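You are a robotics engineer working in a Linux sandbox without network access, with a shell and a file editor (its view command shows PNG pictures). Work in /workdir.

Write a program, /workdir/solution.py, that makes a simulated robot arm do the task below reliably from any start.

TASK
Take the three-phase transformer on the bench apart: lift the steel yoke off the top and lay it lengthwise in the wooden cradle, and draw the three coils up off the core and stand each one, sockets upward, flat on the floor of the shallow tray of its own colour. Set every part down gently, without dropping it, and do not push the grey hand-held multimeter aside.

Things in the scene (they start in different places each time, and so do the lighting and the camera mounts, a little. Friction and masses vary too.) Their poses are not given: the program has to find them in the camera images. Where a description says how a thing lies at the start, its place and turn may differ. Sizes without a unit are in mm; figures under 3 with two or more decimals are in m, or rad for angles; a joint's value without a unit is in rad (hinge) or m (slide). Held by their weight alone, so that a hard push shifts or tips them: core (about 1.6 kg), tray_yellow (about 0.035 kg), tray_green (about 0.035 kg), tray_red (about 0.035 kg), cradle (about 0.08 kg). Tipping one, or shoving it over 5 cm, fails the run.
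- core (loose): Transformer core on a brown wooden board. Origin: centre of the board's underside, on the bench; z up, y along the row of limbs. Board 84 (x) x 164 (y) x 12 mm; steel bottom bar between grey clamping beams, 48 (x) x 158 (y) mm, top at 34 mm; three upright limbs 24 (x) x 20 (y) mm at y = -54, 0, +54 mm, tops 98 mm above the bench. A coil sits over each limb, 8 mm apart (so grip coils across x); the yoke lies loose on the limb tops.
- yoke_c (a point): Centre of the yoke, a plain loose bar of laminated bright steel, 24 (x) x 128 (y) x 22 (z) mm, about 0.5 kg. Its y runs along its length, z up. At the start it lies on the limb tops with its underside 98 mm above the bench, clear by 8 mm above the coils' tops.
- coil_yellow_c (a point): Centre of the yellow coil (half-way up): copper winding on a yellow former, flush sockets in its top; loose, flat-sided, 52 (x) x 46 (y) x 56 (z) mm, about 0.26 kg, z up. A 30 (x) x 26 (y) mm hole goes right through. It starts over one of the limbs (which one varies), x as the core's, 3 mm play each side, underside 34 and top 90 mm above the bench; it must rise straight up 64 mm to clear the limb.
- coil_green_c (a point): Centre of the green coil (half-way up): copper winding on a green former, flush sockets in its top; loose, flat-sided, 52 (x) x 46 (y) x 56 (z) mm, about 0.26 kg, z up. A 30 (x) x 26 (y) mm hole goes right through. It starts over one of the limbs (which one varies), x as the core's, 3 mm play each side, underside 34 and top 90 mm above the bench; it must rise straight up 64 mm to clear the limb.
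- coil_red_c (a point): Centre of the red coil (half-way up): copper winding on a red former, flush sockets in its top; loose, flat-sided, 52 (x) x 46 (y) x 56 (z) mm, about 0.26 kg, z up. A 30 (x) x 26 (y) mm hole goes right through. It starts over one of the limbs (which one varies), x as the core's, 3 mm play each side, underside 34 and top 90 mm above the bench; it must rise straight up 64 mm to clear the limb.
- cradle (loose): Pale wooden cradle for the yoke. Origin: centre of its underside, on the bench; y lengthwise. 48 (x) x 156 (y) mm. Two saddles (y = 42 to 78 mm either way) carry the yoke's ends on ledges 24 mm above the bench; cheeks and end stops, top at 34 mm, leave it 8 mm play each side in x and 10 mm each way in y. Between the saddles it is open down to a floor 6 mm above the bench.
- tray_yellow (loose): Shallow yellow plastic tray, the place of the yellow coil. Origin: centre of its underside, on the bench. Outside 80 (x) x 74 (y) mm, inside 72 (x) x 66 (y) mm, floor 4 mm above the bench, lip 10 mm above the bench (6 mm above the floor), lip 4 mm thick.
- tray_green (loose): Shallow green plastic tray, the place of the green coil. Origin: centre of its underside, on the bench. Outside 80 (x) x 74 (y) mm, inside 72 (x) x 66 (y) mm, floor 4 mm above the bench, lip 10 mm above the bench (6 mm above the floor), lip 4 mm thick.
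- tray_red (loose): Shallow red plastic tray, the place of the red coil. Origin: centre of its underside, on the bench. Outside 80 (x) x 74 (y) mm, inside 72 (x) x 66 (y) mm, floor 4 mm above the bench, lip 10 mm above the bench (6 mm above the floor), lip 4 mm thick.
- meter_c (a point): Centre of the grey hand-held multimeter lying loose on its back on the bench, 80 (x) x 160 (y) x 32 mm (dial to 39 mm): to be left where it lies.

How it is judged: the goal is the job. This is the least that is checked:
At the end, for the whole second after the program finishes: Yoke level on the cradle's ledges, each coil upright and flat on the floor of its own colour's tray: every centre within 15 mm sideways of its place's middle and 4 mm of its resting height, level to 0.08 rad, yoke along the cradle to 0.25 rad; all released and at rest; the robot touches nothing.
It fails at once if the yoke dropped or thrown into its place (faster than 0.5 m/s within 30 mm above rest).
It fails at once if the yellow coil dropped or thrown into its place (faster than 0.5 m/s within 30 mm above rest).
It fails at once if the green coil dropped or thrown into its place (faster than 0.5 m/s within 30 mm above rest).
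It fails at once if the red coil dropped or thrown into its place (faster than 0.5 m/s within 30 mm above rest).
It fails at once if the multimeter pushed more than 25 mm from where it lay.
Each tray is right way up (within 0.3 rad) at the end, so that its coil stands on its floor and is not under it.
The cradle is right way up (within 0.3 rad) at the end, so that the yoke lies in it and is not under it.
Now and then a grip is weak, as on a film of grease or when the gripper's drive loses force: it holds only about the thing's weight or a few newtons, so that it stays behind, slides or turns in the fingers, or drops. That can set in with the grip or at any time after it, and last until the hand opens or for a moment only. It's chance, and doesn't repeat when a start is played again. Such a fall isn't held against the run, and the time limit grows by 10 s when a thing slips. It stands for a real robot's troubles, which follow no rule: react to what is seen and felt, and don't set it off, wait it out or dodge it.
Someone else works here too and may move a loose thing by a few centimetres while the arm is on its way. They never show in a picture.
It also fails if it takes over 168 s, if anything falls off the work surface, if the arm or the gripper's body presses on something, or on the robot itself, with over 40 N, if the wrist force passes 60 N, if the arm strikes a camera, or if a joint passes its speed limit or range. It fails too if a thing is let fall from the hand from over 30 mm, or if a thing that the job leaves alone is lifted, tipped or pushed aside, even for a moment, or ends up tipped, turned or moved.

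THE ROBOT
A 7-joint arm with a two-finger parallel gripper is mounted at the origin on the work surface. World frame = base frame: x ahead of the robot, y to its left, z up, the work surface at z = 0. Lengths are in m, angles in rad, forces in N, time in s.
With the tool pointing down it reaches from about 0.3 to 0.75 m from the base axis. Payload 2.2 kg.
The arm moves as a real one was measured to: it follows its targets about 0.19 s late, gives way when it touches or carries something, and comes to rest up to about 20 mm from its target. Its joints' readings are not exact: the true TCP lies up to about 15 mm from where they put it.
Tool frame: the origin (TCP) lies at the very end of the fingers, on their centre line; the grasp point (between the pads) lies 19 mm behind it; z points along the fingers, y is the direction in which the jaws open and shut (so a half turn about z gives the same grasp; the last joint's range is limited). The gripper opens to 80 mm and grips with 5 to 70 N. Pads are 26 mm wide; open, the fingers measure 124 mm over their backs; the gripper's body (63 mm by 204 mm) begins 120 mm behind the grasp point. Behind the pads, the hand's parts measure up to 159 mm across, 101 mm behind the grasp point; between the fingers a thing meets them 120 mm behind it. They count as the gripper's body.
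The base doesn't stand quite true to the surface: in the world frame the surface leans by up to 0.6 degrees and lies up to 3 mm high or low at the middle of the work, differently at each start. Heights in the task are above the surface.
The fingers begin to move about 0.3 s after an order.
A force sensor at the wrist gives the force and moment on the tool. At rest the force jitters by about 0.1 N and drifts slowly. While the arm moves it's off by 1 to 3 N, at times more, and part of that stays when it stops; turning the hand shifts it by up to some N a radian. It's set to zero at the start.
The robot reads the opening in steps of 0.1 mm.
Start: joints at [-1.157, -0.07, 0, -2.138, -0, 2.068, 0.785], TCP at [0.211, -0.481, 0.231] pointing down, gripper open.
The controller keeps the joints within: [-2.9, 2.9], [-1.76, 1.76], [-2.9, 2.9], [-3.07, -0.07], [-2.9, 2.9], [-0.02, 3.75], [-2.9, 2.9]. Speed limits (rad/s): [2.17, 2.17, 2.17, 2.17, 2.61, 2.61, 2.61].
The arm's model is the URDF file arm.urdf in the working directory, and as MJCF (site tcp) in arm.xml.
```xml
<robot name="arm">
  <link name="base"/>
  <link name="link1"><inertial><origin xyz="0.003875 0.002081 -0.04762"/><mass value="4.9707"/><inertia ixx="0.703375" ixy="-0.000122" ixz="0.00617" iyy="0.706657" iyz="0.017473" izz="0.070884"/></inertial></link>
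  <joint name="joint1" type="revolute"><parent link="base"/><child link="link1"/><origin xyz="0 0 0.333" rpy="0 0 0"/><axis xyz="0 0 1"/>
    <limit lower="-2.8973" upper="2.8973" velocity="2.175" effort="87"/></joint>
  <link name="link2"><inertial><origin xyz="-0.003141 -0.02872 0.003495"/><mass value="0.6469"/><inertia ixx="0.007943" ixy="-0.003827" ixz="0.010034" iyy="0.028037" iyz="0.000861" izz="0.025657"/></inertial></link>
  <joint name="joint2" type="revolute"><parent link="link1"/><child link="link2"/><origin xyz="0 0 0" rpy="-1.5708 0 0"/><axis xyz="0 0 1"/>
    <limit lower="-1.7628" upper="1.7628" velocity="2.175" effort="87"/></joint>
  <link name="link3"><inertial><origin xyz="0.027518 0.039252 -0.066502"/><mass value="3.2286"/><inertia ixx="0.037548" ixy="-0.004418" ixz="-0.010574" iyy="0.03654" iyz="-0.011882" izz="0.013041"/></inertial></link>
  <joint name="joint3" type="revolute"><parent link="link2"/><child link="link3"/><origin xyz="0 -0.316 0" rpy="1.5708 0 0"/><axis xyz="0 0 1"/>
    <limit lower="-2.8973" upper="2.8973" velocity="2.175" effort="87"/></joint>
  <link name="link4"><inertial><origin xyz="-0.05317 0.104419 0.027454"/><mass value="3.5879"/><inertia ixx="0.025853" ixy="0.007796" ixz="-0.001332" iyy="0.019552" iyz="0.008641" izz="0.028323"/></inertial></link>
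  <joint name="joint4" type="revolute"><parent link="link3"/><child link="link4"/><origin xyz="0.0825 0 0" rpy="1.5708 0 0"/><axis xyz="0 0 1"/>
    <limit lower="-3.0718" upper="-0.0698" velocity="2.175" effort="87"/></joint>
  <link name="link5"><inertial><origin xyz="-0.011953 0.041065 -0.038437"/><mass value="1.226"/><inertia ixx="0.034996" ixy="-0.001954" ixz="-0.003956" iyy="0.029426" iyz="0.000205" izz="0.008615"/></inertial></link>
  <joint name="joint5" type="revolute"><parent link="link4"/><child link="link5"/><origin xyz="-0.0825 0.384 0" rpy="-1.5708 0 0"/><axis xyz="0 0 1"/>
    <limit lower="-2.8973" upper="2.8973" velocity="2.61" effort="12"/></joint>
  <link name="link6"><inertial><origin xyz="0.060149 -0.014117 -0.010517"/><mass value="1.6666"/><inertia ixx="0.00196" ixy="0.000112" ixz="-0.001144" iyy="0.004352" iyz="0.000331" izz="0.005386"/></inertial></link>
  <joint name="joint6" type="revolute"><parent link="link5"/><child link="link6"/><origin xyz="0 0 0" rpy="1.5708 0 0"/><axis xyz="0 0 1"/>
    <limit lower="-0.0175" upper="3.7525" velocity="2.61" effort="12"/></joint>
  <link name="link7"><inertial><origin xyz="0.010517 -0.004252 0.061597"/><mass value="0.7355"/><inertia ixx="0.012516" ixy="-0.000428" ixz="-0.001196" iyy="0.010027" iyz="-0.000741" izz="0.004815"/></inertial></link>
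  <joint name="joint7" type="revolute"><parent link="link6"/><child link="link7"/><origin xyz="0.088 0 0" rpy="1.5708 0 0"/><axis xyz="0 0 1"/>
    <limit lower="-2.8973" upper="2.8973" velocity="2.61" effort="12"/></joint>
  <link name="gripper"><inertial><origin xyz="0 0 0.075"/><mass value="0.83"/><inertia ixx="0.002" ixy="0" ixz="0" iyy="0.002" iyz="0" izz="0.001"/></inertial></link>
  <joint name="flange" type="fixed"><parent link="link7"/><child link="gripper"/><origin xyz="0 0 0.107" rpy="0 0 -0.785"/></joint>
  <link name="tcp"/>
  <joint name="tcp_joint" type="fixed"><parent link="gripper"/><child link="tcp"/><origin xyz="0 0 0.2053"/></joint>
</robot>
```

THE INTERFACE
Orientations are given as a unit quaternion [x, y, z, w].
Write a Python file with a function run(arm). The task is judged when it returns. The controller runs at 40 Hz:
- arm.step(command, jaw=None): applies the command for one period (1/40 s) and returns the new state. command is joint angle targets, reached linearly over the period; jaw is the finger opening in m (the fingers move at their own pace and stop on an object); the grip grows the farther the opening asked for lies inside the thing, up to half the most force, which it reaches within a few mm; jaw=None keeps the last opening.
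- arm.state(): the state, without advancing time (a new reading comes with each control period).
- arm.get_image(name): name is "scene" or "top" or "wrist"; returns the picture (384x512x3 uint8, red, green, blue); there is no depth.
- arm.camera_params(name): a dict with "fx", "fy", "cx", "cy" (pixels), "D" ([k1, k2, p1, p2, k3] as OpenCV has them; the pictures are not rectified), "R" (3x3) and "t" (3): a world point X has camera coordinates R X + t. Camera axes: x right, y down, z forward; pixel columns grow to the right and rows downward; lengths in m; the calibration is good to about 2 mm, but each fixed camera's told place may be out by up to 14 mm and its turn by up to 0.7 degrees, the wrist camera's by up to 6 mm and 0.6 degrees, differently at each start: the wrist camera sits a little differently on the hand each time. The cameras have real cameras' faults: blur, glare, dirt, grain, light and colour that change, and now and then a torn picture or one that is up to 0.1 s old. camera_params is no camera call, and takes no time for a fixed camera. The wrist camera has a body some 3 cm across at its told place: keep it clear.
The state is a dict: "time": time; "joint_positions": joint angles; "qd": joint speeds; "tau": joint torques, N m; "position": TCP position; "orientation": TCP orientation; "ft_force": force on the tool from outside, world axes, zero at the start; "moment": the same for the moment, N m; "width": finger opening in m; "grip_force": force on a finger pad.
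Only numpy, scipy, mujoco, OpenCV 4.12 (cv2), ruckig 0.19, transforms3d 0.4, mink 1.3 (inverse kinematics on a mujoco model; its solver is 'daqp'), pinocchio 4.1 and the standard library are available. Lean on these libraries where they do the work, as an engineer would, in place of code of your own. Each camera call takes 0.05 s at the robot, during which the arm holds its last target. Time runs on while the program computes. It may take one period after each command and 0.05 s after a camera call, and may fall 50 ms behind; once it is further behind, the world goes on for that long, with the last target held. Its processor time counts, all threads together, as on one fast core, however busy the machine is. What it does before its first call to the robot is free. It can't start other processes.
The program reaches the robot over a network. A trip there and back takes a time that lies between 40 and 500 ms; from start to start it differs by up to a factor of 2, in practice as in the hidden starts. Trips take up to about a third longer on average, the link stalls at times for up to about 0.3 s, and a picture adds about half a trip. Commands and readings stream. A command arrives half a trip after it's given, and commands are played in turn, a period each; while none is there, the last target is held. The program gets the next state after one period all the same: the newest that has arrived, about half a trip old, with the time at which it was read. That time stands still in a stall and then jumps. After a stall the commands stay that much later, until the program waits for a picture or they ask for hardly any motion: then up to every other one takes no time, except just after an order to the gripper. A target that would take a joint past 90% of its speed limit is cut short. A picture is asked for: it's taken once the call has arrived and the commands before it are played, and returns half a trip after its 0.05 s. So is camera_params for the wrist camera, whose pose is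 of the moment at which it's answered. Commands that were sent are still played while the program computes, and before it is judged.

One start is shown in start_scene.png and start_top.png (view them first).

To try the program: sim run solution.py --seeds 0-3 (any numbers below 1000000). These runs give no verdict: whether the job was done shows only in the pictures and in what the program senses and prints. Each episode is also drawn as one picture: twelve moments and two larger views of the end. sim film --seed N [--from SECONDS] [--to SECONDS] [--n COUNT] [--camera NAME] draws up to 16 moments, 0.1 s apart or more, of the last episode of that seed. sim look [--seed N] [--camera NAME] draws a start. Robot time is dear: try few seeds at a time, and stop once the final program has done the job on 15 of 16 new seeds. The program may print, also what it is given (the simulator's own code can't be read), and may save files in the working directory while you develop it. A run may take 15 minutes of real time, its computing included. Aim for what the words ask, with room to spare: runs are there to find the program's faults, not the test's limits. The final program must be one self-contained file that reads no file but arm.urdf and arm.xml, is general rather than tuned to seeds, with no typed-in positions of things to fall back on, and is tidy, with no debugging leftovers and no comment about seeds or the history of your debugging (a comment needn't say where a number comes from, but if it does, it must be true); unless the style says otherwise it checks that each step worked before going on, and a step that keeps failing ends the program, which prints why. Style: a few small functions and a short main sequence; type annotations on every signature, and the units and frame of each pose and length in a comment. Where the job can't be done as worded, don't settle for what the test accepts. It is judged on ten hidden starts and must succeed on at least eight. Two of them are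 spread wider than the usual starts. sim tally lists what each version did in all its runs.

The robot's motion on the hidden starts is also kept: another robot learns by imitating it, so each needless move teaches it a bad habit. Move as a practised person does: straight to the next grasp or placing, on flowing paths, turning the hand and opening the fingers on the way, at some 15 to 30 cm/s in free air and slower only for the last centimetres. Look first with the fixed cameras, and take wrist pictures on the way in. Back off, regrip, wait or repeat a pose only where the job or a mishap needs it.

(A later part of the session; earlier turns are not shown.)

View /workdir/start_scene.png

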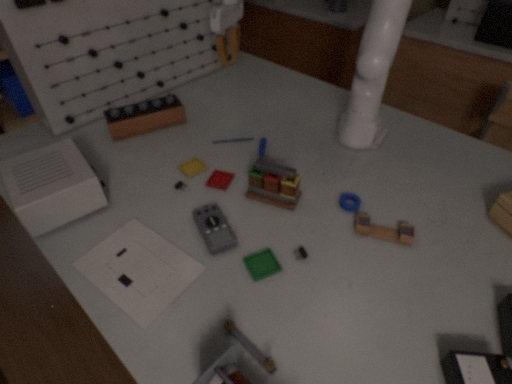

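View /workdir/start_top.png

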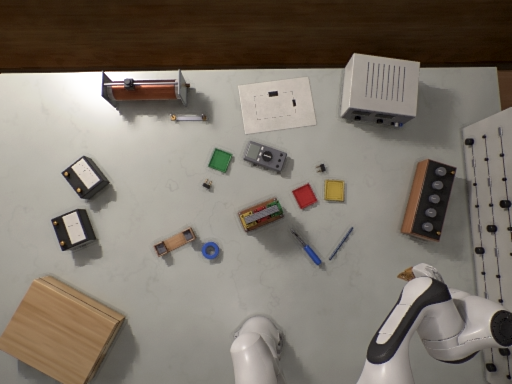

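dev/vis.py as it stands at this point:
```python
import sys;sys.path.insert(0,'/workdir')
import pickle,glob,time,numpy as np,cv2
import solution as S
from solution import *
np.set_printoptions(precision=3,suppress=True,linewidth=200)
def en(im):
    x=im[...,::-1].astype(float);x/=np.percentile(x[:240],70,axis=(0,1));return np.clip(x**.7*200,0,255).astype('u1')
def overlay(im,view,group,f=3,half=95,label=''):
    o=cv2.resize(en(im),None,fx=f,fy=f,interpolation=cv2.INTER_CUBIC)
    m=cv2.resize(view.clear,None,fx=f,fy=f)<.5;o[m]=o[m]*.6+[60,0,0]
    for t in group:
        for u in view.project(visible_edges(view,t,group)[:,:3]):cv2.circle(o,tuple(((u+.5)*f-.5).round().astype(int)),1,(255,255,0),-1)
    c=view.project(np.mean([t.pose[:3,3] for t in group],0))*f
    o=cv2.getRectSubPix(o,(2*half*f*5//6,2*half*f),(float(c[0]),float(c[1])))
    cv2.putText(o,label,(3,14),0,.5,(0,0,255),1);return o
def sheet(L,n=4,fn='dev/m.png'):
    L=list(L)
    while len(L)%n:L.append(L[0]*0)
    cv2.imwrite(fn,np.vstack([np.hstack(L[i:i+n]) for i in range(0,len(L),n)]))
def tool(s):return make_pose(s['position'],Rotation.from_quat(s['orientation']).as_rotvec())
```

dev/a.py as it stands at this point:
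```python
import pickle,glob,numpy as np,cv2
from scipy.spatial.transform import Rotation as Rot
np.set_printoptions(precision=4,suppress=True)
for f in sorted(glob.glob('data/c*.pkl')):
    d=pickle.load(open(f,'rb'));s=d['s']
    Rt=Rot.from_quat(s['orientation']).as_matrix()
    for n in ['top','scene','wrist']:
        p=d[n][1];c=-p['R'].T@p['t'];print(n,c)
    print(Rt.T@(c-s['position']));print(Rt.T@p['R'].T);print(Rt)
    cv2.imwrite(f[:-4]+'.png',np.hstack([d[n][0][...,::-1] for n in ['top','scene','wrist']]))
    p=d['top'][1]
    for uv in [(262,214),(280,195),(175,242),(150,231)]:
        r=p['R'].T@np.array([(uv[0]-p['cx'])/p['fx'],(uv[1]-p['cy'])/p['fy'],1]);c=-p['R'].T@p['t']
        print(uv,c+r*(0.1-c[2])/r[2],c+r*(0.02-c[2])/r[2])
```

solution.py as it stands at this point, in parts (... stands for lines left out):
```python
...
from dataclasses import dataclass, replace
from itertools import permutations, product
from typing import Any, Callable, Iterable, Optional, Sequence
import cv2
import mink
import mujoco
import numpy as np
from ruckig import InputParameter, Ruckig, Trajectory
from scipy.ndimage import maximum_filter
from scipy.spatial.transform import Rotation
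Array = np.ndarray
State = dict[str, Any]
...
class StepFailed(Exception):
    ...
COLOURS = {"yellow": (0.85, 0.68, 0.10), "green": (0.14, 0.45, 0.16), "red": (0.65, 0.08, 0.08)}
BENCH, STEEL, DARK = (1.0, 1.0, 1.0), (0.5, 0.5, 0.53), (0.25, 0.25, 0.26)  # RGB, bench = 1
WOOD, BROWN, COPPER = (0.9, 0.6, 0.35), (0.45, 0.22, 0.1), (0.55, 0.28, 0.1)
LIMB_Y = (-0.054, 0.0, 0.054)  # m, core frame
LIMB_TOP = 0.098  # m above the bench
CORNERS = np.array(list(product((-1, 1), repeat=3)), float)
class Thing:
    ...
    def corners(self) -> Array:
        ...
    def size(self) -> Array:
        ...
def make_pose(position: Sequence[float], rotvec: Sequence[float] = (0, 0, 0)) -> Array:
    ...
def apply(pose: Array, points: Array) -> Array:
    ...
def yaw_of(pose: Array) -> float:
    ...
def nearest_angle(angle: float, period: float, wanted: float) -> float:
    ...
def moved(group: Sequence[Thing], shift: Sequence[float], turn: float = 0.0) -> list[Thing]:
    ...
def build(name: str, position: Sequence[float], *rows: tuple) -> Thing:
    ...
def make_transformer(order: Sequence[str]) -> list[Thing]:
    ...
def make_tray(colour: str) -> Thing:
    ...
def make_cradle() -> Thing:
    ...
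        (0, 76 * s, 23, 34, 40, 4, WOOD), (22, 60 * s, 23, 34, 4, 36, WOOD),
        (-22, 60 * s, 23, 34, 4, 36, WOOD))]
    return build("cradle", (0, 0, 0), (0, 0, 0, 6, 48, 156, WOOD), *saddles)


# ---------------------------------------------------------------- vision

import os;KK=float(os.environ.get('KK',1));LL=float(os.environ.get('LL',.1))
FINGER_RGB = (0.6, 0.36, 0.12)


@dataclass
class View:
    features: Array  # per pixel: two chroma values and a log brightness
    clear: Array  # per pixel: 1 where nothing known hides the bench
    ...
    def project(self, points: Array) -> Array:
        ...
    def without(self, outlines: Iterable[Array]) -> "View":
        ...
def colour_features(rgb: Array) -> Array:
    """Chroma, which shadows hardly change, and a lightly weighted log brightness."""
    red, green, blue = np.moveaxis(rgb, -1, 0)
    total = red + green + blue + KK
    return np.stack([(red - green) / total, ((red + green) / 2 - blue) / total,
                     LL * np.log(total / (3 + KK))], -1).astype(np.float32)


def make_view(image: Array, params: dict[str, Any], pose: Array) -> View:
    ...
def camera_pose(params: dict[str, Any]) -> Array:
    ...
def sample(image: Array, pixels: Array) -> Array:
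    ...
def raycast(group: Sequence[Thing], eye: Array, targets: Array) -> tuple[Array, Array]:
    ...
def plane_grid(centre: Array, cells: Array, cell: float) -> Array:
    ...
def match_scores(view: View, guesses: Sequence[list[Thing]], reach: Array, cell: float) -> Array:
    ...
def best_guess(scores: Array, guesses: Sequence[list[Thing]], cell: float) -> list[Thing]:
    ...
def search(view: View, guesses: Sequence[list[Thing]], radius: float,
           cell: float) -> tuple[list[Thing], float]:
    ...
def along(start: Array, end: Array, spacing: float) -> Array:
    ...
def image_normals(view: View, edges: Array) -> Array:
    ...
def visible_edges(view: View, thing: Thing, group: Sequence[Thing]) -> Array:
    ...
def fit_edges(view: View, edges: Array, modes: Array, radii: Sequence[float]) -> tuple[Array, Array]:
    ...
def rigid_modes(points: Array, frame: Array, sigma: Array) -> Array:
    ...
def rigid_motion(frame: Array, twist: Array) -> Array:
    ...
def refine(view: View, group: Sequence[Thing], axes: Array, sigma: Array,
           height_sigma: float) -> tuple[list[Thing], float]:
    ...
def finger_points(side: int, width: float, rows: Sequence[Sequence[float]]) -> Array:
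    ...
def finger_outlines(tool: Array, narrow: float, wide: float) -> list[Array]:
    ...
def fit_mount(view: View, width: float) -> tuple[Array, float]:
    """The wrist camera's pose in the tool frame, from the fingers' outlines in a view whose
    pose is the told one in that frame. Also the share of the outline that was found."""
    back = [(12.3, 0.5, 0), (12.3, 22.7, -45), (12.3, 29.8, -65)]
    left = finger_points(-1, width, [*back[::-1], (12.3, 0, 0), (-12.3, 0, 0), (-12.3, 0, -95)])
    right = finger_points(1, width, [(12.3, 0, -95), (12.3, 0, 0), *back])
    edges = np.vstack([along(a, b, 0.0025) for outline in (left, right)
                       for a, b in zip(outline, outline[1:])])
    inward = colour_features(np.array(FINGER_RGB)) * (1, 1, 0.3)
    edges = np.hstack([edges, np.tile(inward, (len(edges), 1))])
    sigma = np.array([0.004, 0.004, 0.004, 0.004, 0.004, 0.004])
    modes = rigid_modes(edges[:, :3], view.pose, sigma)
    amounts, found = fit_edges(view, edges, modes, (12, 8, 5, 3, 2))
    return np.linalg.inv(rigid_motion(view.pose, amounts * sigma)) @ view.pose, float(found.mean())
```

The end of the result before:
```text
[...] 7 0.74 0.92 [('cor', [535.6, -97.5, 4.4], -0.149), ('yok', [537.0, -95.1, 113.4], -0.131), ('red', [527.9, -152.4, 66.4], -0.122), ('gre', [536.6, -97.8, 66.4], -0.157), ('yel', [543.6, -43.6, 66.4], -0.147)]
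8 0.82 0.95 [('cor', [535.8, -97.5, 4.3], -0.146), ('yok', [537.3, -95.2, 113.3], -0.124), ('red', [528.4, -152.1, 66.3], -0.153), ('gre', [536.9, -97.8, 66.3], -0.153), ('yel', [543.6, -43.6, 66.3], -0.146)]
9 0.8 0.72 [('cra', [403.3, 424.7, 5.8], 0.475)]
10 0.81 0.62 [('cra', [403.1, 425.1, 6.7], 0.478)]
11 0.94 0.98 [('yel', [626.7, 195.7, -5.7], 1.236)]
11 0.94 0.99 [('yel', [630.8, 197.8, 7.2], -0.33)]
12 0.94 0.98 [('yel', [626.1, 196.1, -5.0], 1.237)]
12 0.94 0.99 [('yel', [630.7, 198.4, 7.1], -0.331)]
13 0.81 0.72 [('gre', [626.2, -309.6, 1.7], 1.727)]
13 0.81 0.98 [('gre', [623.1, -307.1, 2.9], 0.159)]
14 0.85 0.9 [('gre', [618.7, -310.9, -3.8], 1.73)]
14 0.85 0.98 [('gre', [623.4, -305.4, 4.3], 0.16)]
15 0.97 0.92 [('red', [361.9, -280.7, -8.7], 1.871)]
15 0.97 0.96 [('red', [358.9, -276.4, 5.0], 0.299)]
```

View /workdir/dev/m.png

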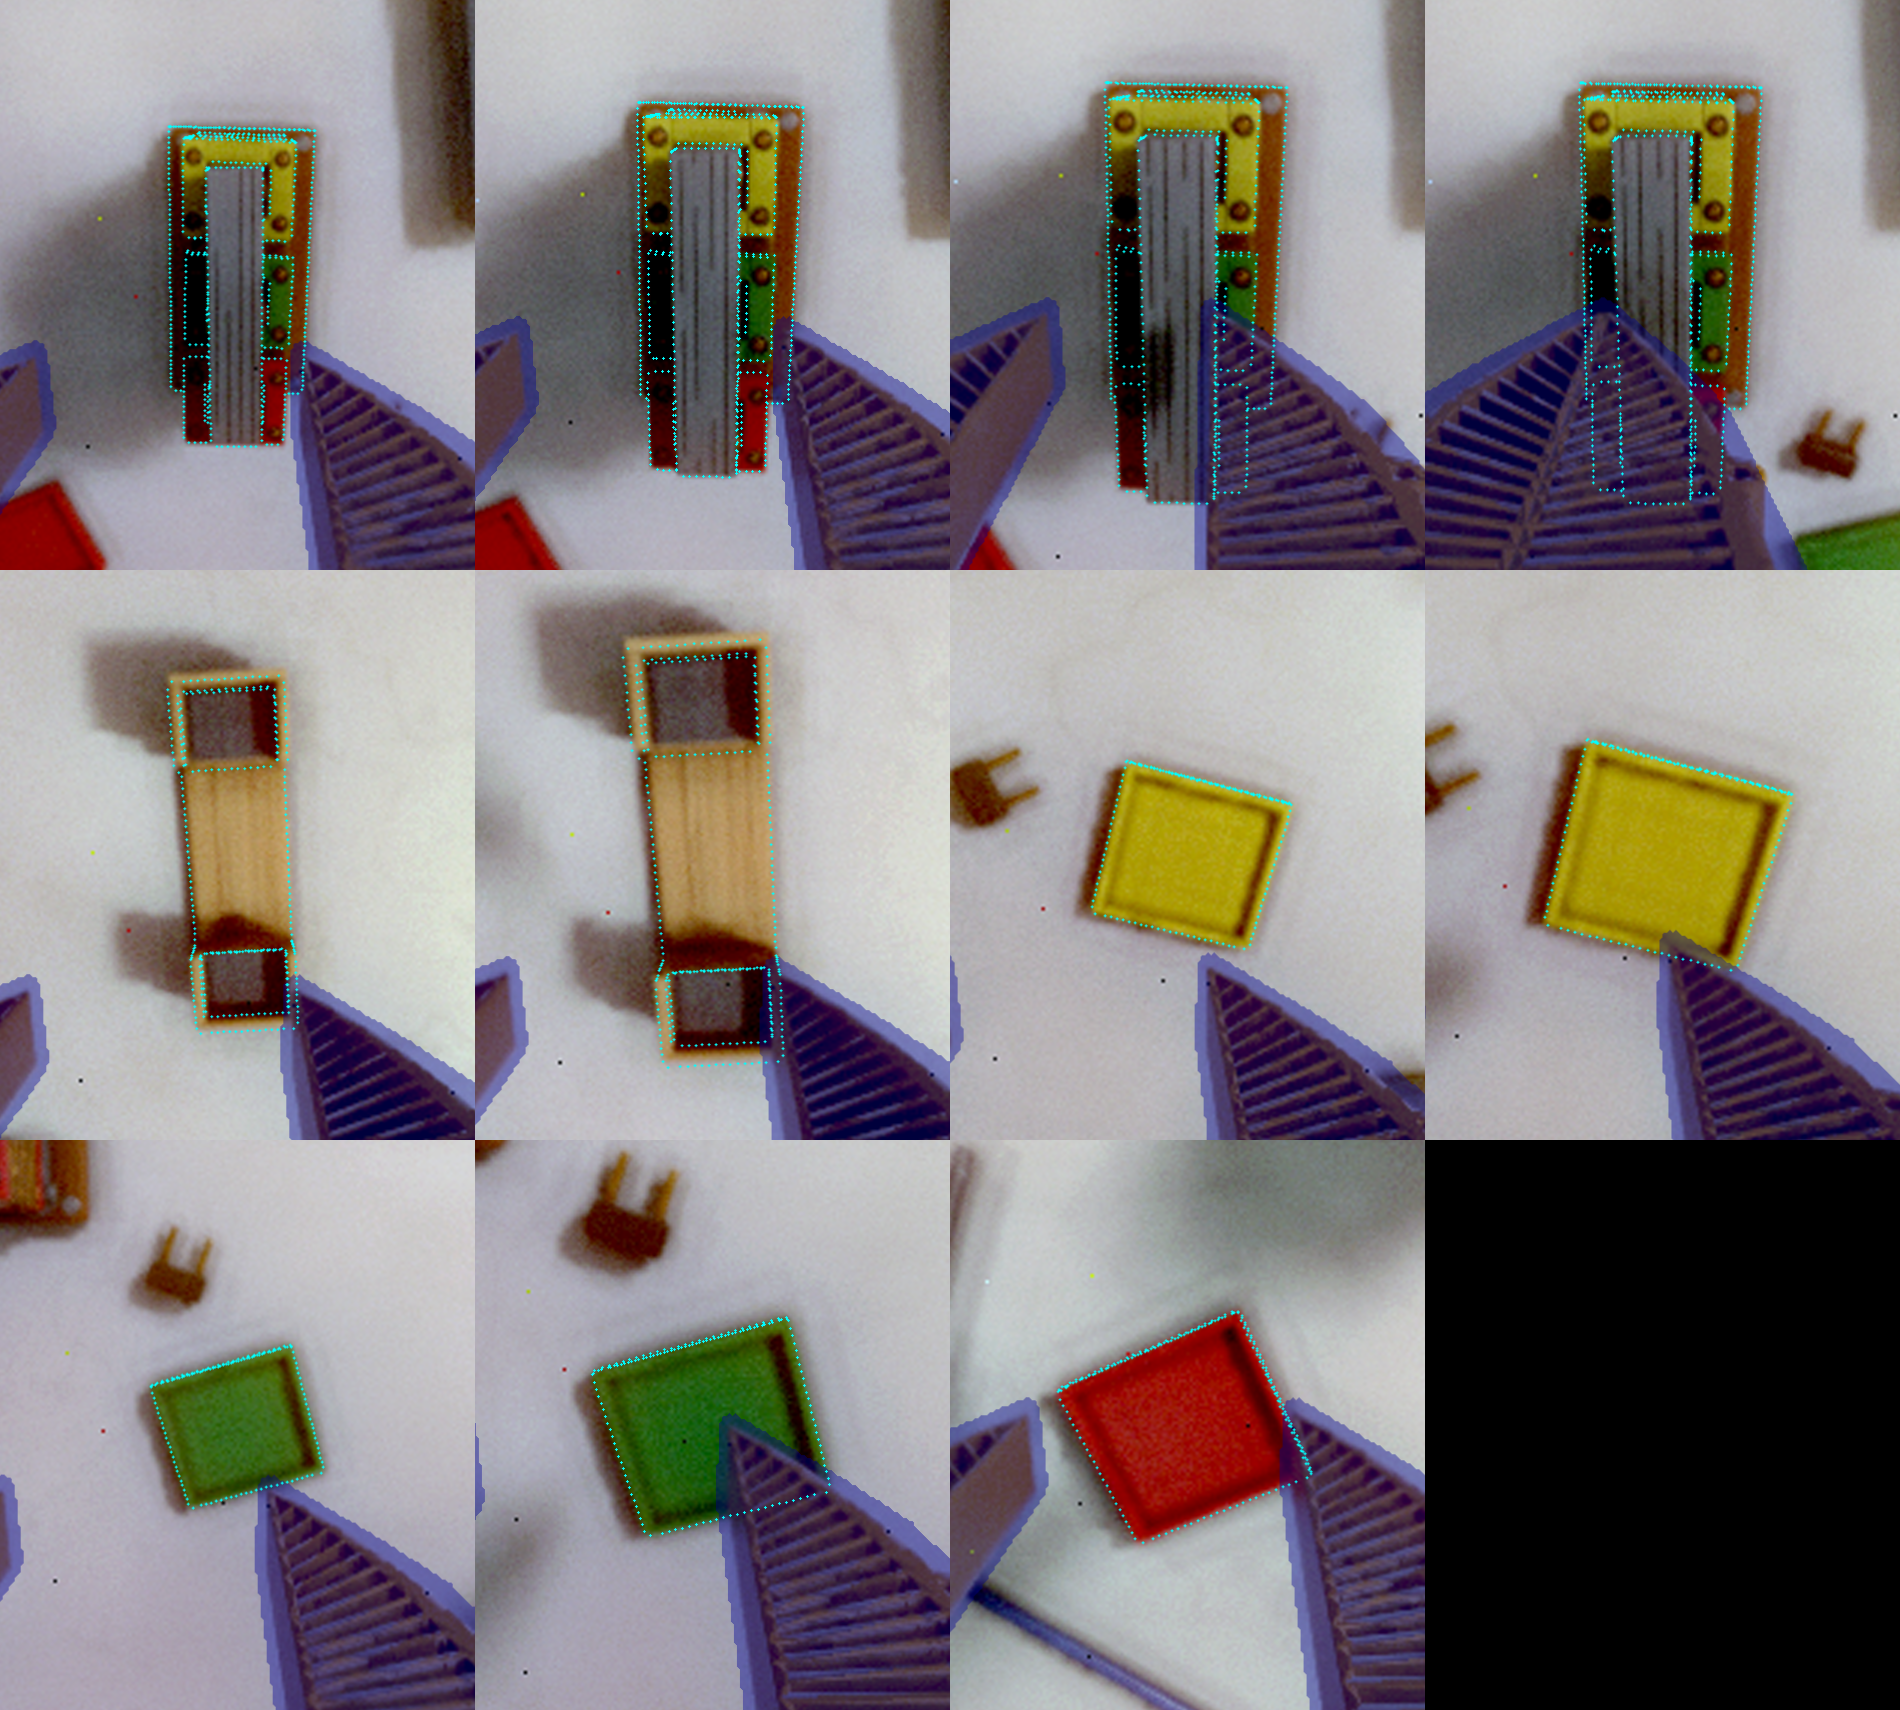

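```bash
cd /workdir; python - <<'E'
s=open('solution.py').read()
s=s.replace("import os;KK=float(os.environ.get('KK',1));LL=float(os.environ.get('LL',.1))\n","").replace("+ KK\n","+ 1.5\n").replace("LL * np.log(total / (3 + KK))","0.12 * np.log(total / 4.5)")
s=s.replace("[0.004, 0.004, 0.004, 0.004, 0.004, 0.004]","[0.008, 0.008, 0.008, 0.01, 0.01, 0.015]")
s+='''

# ---------------------------------------------------------------- motion

DT = 0.025  # s, control period
FAST, BRISK, CREEP = 0.28, 0.18, 0.025  # m/s: in free air, near things, feeling for a floor
OPEN = 0.08  # m, widest finger opening
# The arm acts as springs and dampers on its joints and its flange, with dry friction in the
# joints and a little too much gravity compensation. Figures identified from its joint readings.
JOINT_SPRING = np.diag([40.0, 30, 50, 25, 35, 25, 10])  # N m/rad
JOINT_DAMPER = np.diag([4.0, 6, 5, 5, 3, 2, 1])  # N m s/rad
FLANGE_SPRING = np.diag([400.0, 400, 400, 15, 15, 15])  # N/m, N m/rad
FLANGE_DAMPER = np.diag([37.0, 37, 37, 2, 2, 2])  # N s/m, N m s/rad
FRICTION = np.array([0.85, 1.05, 0.0, 0.85, 0.3, 0.65, 0.5])  # N m
GRAVITY_ERROR = np.array([0, 0.05, 0, 0.05, 0, 0, 0])  # share of the gravity torque


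@dataclass
class Leg:
    """A straight piece of a path. The next leg sets in when this one has `blend` (m) to go."""
    hand: Array
    speed: float = FAST
    blend: float = 0.0
    jaw: Optional[float] = None  # m, opening ordered when the leg begins


def hand_pose(hand: Array) -> Array:
    turn = Rotation.from_euler("ZYX", (hand[3], hand[4], np.pi))
    return make_pose(hand[:3], turn.as_rotvec())


def at_height(hand: Array, z: float) -> Array:
    return np.array([hand[0], hand[1], z, hand[3], hand[4]])


def progress(length: float, speed: float) -> Array:
    """Distance covered (m) after each period of a jerk-limited move from rest to rest."""
    goal, trajectory = InputParameter(1), Trajectory(1)
    goal.target_position, goal.max_velocity = [length], [speed]
    goal.max_acceleration, goal.max_jerk = [0.8], [4.0]
    Ruckig(1).calculate(goal, trajectory)
    times = np.arange(DT, trajectory.duration + DT, DT)
    return np.array([trajectory.at_time(t)[0][0] for t in times])


def plan(start: Array, legs: Sequence[Leg]) -> tuple[Array, list[int]]:
    """One hand per period along the overlapping legs, and the period in which each begins."""
    moves, begins, begin, previous = [], [], 0, start
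    for leg in legs:
        change = leg.hand - previous
        length = max(np.linalg.norm(change[:3]), 0.2 * np.linalg.norm(change[3:]), 1e-4)
        covered = progress(length, leg.speed)
        moves.append(covered[:, None] / length * change)
        begins.append(begin)
        begin += int(np.sum(length - covered > leg.blend + 1e-9))
        previous = leg.hand
    ticks = np.arange(max(b + len(move) for b, move in zip(begins, moves)))
    return start + sum(move[np.clip(ticks - b, 0, len(move) - 1)] * (ticks >= b)[:, None]
                       for b, move in zip(begins, moves)), begins


class Robot:
    """The arm with inverse kinematics, feed-forward for its softness, and its wrist camera."""

    def __init__(self, arm: Any) -> None:
        self.model = mujoco.MjModel.from_xml_path("arm.xml")
        self.ik = mink.Configuration(self.model)
        self.goal = mink.FrameTask("tcp", "site", 1.0, 1.0)
        self.posture = mink.PostureTask(self.model, [0, 0, 0.05, 0, 0, 0, 0])
        self.posture.set_target(np.zeros(7))
        self.limits = [mink.ConfigurationLimit(self.model, min_distance_from_limits=0.1)]
        self.arm, self.state = arm, arm.state()
        self.ik.update(self.state["joint_positions"])
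        self.hand = np.array([*self.state["position"], yaw_of(self.tool()), 0.0])  # as planned
        self.velocity, self.sliding = np.zeros(7), np.zeros(7)
        self.jaw = OPEN  # m, opening asked for
        self.weight = self.support = 0.0  # N: carried, and made up for so far
        self.lens = arm.camera_params("wrist")
        self.mount = np.linalg.inv(self.tool()) @ camera_pose(self.lens)  # camera in tool frame

    def tool(self) -> Array:
        """The tool's pose by the latest joint readings."""
        turn = Rotation.from_quat(self.state["orientation"])
        return make_pose(self.state["position"], turn.as_rotvec())

    def step(self, hand: Array) -> None:
        """Lead the arm to `hand` within one period."""
        self.hand = hand
        self.goal.set_target(mink.SE3.from_matrix(hand_pose(hand)))
        velocity = mink.solve_ik(self.ik, [self.goal, self.posture], DT, "daqp", damping=1e-5,
                                 limits=self.limits)
        self.ik.integrate_inplace(velocity, DT)
        self.state = self.arm.step(self.ik.q + self.lead(velocity), self.jaw)

    def lead(self, velocity: Array) -> Array:
        """How far (rad) the joint targets must run ahead for the arm to keep to the plan."""
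        data, jacobian, inertial = self.ik.data, np.zeros((6, 7)), np.zeros(7)
        mujoco.mj_forward(self.model, data)
        mujoco.mj_jacBody(self.model, data, jacobian[:3], jacobian[3:],
                          self.model.body("gripper").id)
        change = 0.5 * (velocity - self.velocity)
        self.velocity += change
        mujoco.mj_mulM(self.model, data, inertial, change / DT)
        self.sliding = np.clip(self.sliding + np.clip(velocity * DT / 0.001, -0.3, 0.3), -1, 1)
        self.support += 0.2 * (self.weight - self.support)
        torque = (inertial + (JOINT_DAMPER + jacobian.T @ FLANGE_DAMPER @ jacobian) @ velocity
                  + FRICTION * self.sliding + GRAVITY_ERROR * data.qfrc_bias
                  + jacobian[2] * self.support)
        return np.linalg.solve(JOINT_SPRING + jacobian.T @ FLANGE_SPRING @ jacobian, torque)

    def move(self, legs: Sequence[Leg], stop: Optional[Callable[[State], bool]] = None) -> bool:
        """Follow the legs to their end (True), or brake once `stop` holds twice running (False)."""
        path, begins = plan(self.hand, legs)
        alarms = 0
        for tick, hand in enumerate(path):
            for leg, begin in zip(legs, begins):
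                if begin == tick and leg.jaw is not None:
                    self.jaw = leg.jaw
            stride = hand - self.hand
            self.step(hand)
            alarms = alarms + 1 if stop and stop(self.state) else 0
            if alarms == 2:
                periods = 2 + int(np.linalg.norm(stride[:3]) / DT / 0.03)
                for share in np.linspace(1, 0, periods + 1)[1:]:
                    self.step(self.hand + share * stride)
                return False
        return True

    def hold(self, seconds: float, until: Optional[Callable[[State], bool]] = None) -> None:
        for _ in range(round(seconds / DT)):
            self.step(self.hand)
            if until and until(self.state):
                return

    def fixed_view(self, name: str) -> View:
        params = self.arm.camera_params(name)
        return make_view(self.arm.get_image(name), params, camera_pose(params))

    def wrist_view(self) -> View:
        """A picture from the hand at rest, with the fingers masked out."""
        self.hold(0.1)
        widths = [self.state["width"], self.jaw]
        image = self.arm.get_image("wrist")
        self.state = self.arm.state()
        fingers = finger_outlines(self.tool(), min(widths[0], self.state["width"]), max(widths))
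        return make_view(image, self.lens, self.tool() @ self.mount).without(fingers)

    def calibrate(self) -> None:
        """Correct the wrist camera's mount from where it sees the fingers."""
        for _ in range(3):
            view = make_view(self.arm.get_image("wrist"), self.lens, self.mount)
            mount, found = fit_mount(view, self.state["width"])
            if found > 0.7:
                self.mount = mount
                return
        print("The fingers are hard to see; going by the wrist camera's told mount.")


# ---------------------------------------------------------------- finding things

WORK_CENTRE, WORK_REACH = (0.5, 0.0, 0.0), (0.3, 0.55)  # m, world: the bench within arm's reach
ON_BENCH = np.array([0.004, 0.004, 0, 0, 0, 0.06])  # m, rad: leeway of a thing standing level
TURNS = np.arange(-0.45, 0.46, 0.15)  # rad, tried around a thing's last known yaw


def survey_one(views: Sequence[View], models: Sequence[list[Thing]]) -> tuple[list[Thing], float]:
    """Find the best of the models anywhere on the bench, where both fixed cameras agree."""
    cell = 0.006
    guesses = [moved(model, WORK_CENTRE, turn) for model in models
               for turn in np.arange(-np.pi / 2, np.pi / 2, np.pi / 12)]
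    reach = np.round(np.divide(WORK_REACH, cell)).astype(int)
    top, scene = (match_scores(view, guesses, reach, cell) for view in views)
    top_near, scene_near = (maximum_filter(s.max(0), 11) for s in (top, scene))
    by_top, by_scene = top + 0.6 * scene_near, 0.6 * scene + top_near - 0.01
    use_top = top.flat[by_top.argmax()] > 0.6 * scene.flat[by_scene.argmax()]
    view, scores = (views[0], by_top) if use_top else (views[1], by_scene)
    rough = best_guess(scores, guesses, cell)
    turns = [turn + side for turn in np.arange(-0.2, 0.21, 0.1) for side in (0, np.pi / 2)]
    return search(view, [moved(rough, (0, 0, 0), turn) for turn in turns], 0.01, 0.002)


def survey(robot: Robot) -> tuple[list[Thing], dict[str, Thing]]:
    """The transformer (core first), and the place of each of its parts, by the fixed cameras."""
    models = {"core": [make_transformer(order) for order in permutations(COLOURS)],
              "yoke": [[make_cradle()]], **{f"{c} coil": [[make_tray(c)]] for c in COLOURS}}
    found: dict[str, list[Thing]] = {}
    for _ in range(3):
        views = [robot.fixed_view("top"), robot.fixed_view("scene")]
        for key in [key for key in models if key not in found]:
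            known = [thing.corners() for group in found.values() for thing in group]
            group, score = survey_one([view.without(known) for view in views], models[key])
            if score > 0.45:
                found[key] = group
        if len(found) == len(models):
            return found.pop("core"), {key: group[0] for key, group in found.items()}
    missing = [models[key][0][0].name for key in models if key not in found]
    raise StepFailed(f"the fixed cameras do not show: {', '.join(missing)}")


def locate(view: View, guesses: Sequence[list[Thing]], radius: float,
           height_sigma: float) -> list[Thing]:
    """The exact poses of the guess that a wrist view shows within `radius` (m) of its place."""
    group, _ = search(view, guesses, radius, 0.004)
    group, score = search(view, [moved(group, (0, 0, 0), t) for t in (-0.07, 0, 0.07)], 0.008, 0.002)
    for _ in range(2):
        group, found = refine(view, group, np.eye(3), ON_BENCH, height_sigma)
    if score < 0.5 or found < 0.45:
        raise StepFailed(f"the {group[0].name} is not clearly in view")
    return group


def turned(group: Sequence[Thing], turns: Iterable[float] = TURNS) -> list[list[Thing]]:
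    return [moved(group, (0, 0, 0), turn) for turn in turns]


# ---------------------------------------------------------------- the job

@dataclass
class Job:
    """One part and where it goes. Heights in m."""
    name: str
    place: Thing
    weight: float  # N
    below_centre: float  # how far below its centre the fingertips go
    rest_height: float  # of its centre above the underside of its place
    lift_height: float  # of its underside above the bench, leaving the core


def comfortable_yaw(yaw: float, position: Array, current: float) -> float:
    """Of the two hand yaws for one grasp, the nearer, unless the last joint has no room for it."""
    middle = np.arctan2(position[1], position[0]) + np.pi / 4
    return nearest_angle(yaw, np.pi, np.clip(current, middle - 1.0, middle + 1.0))


def grasp_hand(part: Thing, job: Job, current: float) -> Array:
    """The hand that grips the part across its x."""
    centre = part.pose[:3, 3]
    yaw = nearest_angle(yaw_of(part.pose) + np.pi / 2, np.pi, np.pi / 2)
    return np.array([centre[0], centre[1], centre[2] - job.below_centre, yaw, 0.0])


def pushed(rest: Array, limit: float) -> Callable[[State], bool]:
    return lambda state: bool(np.linalg.norm(state["ft_force"] - rest) > limit)


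def pick(robot: Robot, stack: list[Thing], job: Job) -> Thing:
    """Fetch the part; returns it with its pose in the tool frame."""
    part = next(thing for thing in stack if thing.name == job.name)
    first = job.name == "yoke"
    top = max(thing.corners()[:, 2].max() for thing in stack)
    above = at_height(grasp_hand(part, job, robot.hand[3]), top + (0.045 if first else 0.035))
    rise = [Leg(at_height(robot.hand, above[2]), blend=0.06)] if robot.hand[2] < above[2] else []
    robot.move([*rise, Leg(above, jaw=OPEN)])
    view = robot.wrist_view()
    core = stack[0].pose
    models = [stack]
    if first:
        models = [[replace(t, pose=core @ t.pose) for t in make_transformer(o)] for o in permutations(COLOURS)]
    stack[:] = locate(view, [g for m in models for g in turned(m, TURNS[1:-1])], 0.06, 0.01 if first else 0.002)
    part = next(thing for thing in stack if thing.name == job.name)
    grasp = grasp_hand(part, job, robot.hand[3])
    width = part.size()[0]
    legs = [Leg(at_height(grasp, robot.hand[2]), BRISK, 0.01, min(OPEN, width + 0.028)),
            Leg(grasp, BRISK, 0.002), Leg(grasp, jaw=width - 0.01)]
    if not robot.move(legs, pushed(robot.state["ft_force"], 8.0)):
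        raise StepFailed(f"the fingers ran into something on the way to the {job.name}")
    robot.hold(1.5, lambda state: state["grip_force"] > 20 and state["width"] < width + 0.004)
    if robot.state["grip_force"] < 15 or abs(robot.state["width"] - width) > 0.004:
        raise StepFailed(f"no firm grip on the {job.name}")
    grip = np.linalg.inv(robot.tool()) @ part.pose
    square = np.linalg.inv(hand_pose(grasp)) @ part.pose
    square[:3, 3] = grip[:3, 3] * (1, 0, 1)
    return replace(part, pose=square)


def placing_hand(held: Thing, job: Job, current: float) -> Array:
    target = job.place.pose[:3, 3] + (0, 0, job.rest_height)
    hand = np.array([0, 0, 0, comfortable_yaw(yaw_of(job.place.pose) + np.pi / 2, target, current), 0.0])
    hand[:3] = target - apply(hand_pose(hand), held.pose[:3, 3])
    return hand


def place(robot: Robot, stack: list[Thing], job: Job, held: Thing) -> None:
    width = robot.state["width"]
    lost = lambda state: state["width"] < width - 0.004
    bench = stack[0].pose[2, 3]
    hang = held.pose[2, 3] + held.size()[2] / 2
    goal = placing_hand(held, job, robot.hand[3])
    goal[:2] -= 0.02 * np.array([np.cos(goal[3]), np.sin(goal[3])])
    high = bench + job.lift_height + hang
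    spare = max(np.linalg.norm(goal[:2] - stack[0].pose[:2, 3]) - 0.1 - held.size()[1] / 2, 0)
    low = max(high - 0.4 * spare, bench + 0.095 + hang)
    robot.weight = job.weight
    if not robot.move([Leg(at_height(robot.hand, high), BRISK, 0.02), Leg(at_height(goal, high), FAST, min(spare, 0.12)),
                       Leg(at_height(goal, low), 0.08)], lost):
        raise StepFailed(f"the {job.name} slipped out")
    view = robot.wrist_view()
    tool = robot.tool()
    (part,), found = refine(view, [replace(held, pose=tool @ held.pose)], tool[:3, :3], np.array([0.002, 0, 0.003, 0, 0.05, 0]), 0.0)
    (job.place,) = locate(view.without([part.corners()]), turned([job.place]), 0.06, 0.002)
    goal = placing_hand(held, job, robot.hand[3])
    rest = robot.state["ft_force"]
    def touched(state: State) -> bool:
        near = state["position"][2] < goal[2] + 0.012
        return state["ft_force"][2] - rest[2] > (0.5 + 0.6 * job.weight if near else 7.0) or lost(state)
    if robot.move([Leg(at_height(goal, robot.hand[2]), BRISK, 0.02), Leg(at_height(goal, goal[2] + 0.016), BRISK, 0.008),
                   Leg(at_height(goal, goal[2] - 0.03), CREEP)], touched):
        raise StepFailed("no floor")
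    print("touch", 1e3 * (robot.state["position"] - goal[:3]), robot.state["ft_force"] - rest)
    if lost(robot.state):
        raise StepFailed(f"the {job.name} slipped out")
    robot.weight = 0.0
    robot.move([Leg(at_height(robot.hand, robot.state["position"][2] - 0.001), jaw=width + 0.014)])
    view = robot.wrist_view()
    stack[:] = [thing for thing in stack if thing.name != job.name]


def run(arm: Any) -> None:
    robot = Robot(arm)
    try:
        robot.calibrate()
        stack, places = survey(robot)
        jobs = [Job("yoke", places["yoke"], 4.9, 0.009, 0.035, 0.13)]
        jobs += [Job(f"{c} coil", places[f"{c} coil"], 2.55, 0.01, 0.032, 0.14) for c in COLOURS]
        for job in jobs:
            before = stack[0].pose[:3, 3].copy()
            held = pick(robot, stack, job)
            if job.name == "yoke":
                for other in jobs:
                    (other.place,) = moved([other.place], stack[0].pose[:3, 3] - before)
            place(robot, stack, job, held)
        robot.move([Leg(at_height(robot.hand, robot.hand[2] + 0.08))])
        robot.hold(0.3)
    except StepFailed as why:
        print(f"Stopped: {why}")
'''
open('solution.py','w').write(s)
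E
cat > dev/t2.py <<'E'
from vis import *
class A:
    def __init__(s,d):s.d=d
    def fixed_view(s,n):im,p=s.d[n];return make_view(im,p,camera_pose(p))
o=S.survey_one
def so(v,m):
    g,sc=o(v,m);print('   ',g[0].name,g[0].pose[:2,3],round(nearest_angle(yaw_of(g[0].pose),np.pi,0),2),round(sc,2),end='');return g,sc
S.survey_one=so
L=[]
for f in sorted(glob.glob('data/c*.pkl')):
    d=pickle.load(open(f,'rb'));t=time.time();st,pl=survey(A(d));print(time.time()-t)
    L.append(overlay(d['top'][0],A(d).fixed_view('top'),st+list(pl.values()),f=2,half=160))
for k in range(2,14):
    d['top']=(cv2.imread(f'data/top_{k}.png')[...,::-1].copy(),d['top'][1]);d['scene']=(d['scene'][0]*0+100,d['scene'][1])
    st,pl=survey(A(d));print([t.name[0] for t in st[2:]])
    L.append(overlay(d['top'][0],A(d).fixed_view('top'),st+list(pl.values()),f=2,half=160))
sheet([l[140:500] for l in L])
E
export OMP_NUM_THREADS=1 OPENBLAS_NUM_THREADS=1; python dev/t2.py
```

View /workdir/dev/m.png

```text
    core [ 0.522 -0.072] -0.16 0.77    cradle [0.386 0.444] 0.42 0.79    yellow tray [0.612 0.218] -0.36 0.92    green tray [ 0.606 -0.276] 0.1 0.91    red tray [ 0.346 -0.248] 0.26 0.952.596689462661743
    core [0.638 0.086] -0.26 0.55    cradle [ 0.548 -0.148] -0.0 0.82    yellow tray [ 0.504 -0.302] 0.1 0.93    green tray [0.38  0.342] 0.16 0.87    red tray [0.604 0.316] -0.36 0.933.0526833534240723
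    core [ 0.5   -0.076] -0.52 0.81    cradle [ 0.452 -0.412] -0.0 0.8    yellow tray [0.638 0.27 ] -0.16 0.93    green tray [ 0.598 -0.134] -0.36 0.93    red tray [0.51  0.238] 0.16 0.95['r', 'y', 'g']
    core [ 0.612 -0.008] -0.1 0.8    cradle [ 0.432 -0.38 ] -0.26 0.78    yellow tray [0.508 0.326] 0.26 0.9    green tray [ 0.654 -0.306] -0.42 0.9    red tray [0.602 0.19 ] 0.1 0.94['y', 'r', 'g']
    core [0.534 0.028] -0.62 0.8    cradle [0.364 0.322] 0.16 0.77    yellow tray [ 0.394 -0.284] 0.0 0.93    green tray [ 0.53  -0.264] -0.26 0.9    red tray [0.686 0.178] 0.1 0.92['g', 'y', 'r']
    core [ 0.606 -0.056] -0.16 0.75    cradle [ 0.552 -0.352] 0.26 0.74    yellow tray [ 0.658 -0.232] 0.16 0.93    green tray [0.41  0.434] 0.36 0.92    red tray [0.542 0.12 ] 0.0 0.95['y', 'g', 'r']
    core [0.46  0.054] 0.26 0.82    cradle [0.356 0.42 ] 0.42 0.77    yellow tray [ 0.562 -0.18 ] 0.16 0.94    green tray [0.654 0.228] -0.36 0.93    red tray [ 0.382 -0.22 ] -0.1 0.95['r', 'y', 'g']
    core [ 0.532 -0.07 ] -0.69 0.8    cradle [ 0.646 -0.302] -0.16 0.82    yellow tray [0.432 0.306] -0.42 0.93    green tray [0.636 0.182] 0.1 0.93    red tray [ 0.32  -0.372] -0.52 0.95['y', 'r', 'g']
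    core [0.558 0.006] -0.1 0.81    cradle [ 0.584 -0.254] -0.1 0.78    yellow tray [0.658 0.334] -0.42 0.92    green tray [0.524 0.436] 0.1 0.89    red tray [ 0.416 -0.278] -0.36 0.95['y', 'r', 'g']
    core [0.596 0.004] 0.26 0.74    cradle [ 0.66  -0.186] -0.36 0.81    yellow tray [ 0.354 -0.248] 0.36 0.93    green tray [0.594 0.276] 0.36 0.91    red tray [0.466 0.342] 0.0 0.94['r', 'g', 'y']
    core [ 0.512 -0.102] -0.62 0.79    cradle [ 0.634 -0.334] -0.36 0.81    yellow tray [0.53  0.208] -0.1 0.92    green tray [ 0.4   -0.384] -0.16 0.9    red tray [0.698 0.102] 0.26 0.95['y', 'r', 'g']
    core [ 0.566 -0.088] -0.62 0.76    cradle [0.426 0.228] -0.26 0.78    yellow tray [0.592 0.31 ] 0.1 0.89    green tray [ 0.692 -0.2  ] -0.36 0.91    red tray [ 0.396 -0.342] 0.36 0.89['r', 'g', 'y']
    core [ 0.536 -0.002] -0.26 0.78    cradle [ 0.36  -0.218] -0.42 0.72    yellow tray [0.394 0.22 ] -0.42 0.93    green tray [0.58 0.35] -0.1 0.93    red tray [ 0.688 -0.156] 0.26 0.95['y', 'g', 'r']
    core [0.51  0.142] 0.26 0.74    cradle [ 0.66  -0.234] 0.26 0.8    yellow tray [ 0.528 -0.352] 0.16 0.93    green tray [0.652 0.212] 0.42 0.89    red tray [0.436 0.388] 0.16 0.94['r', 'y', 'g']
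```

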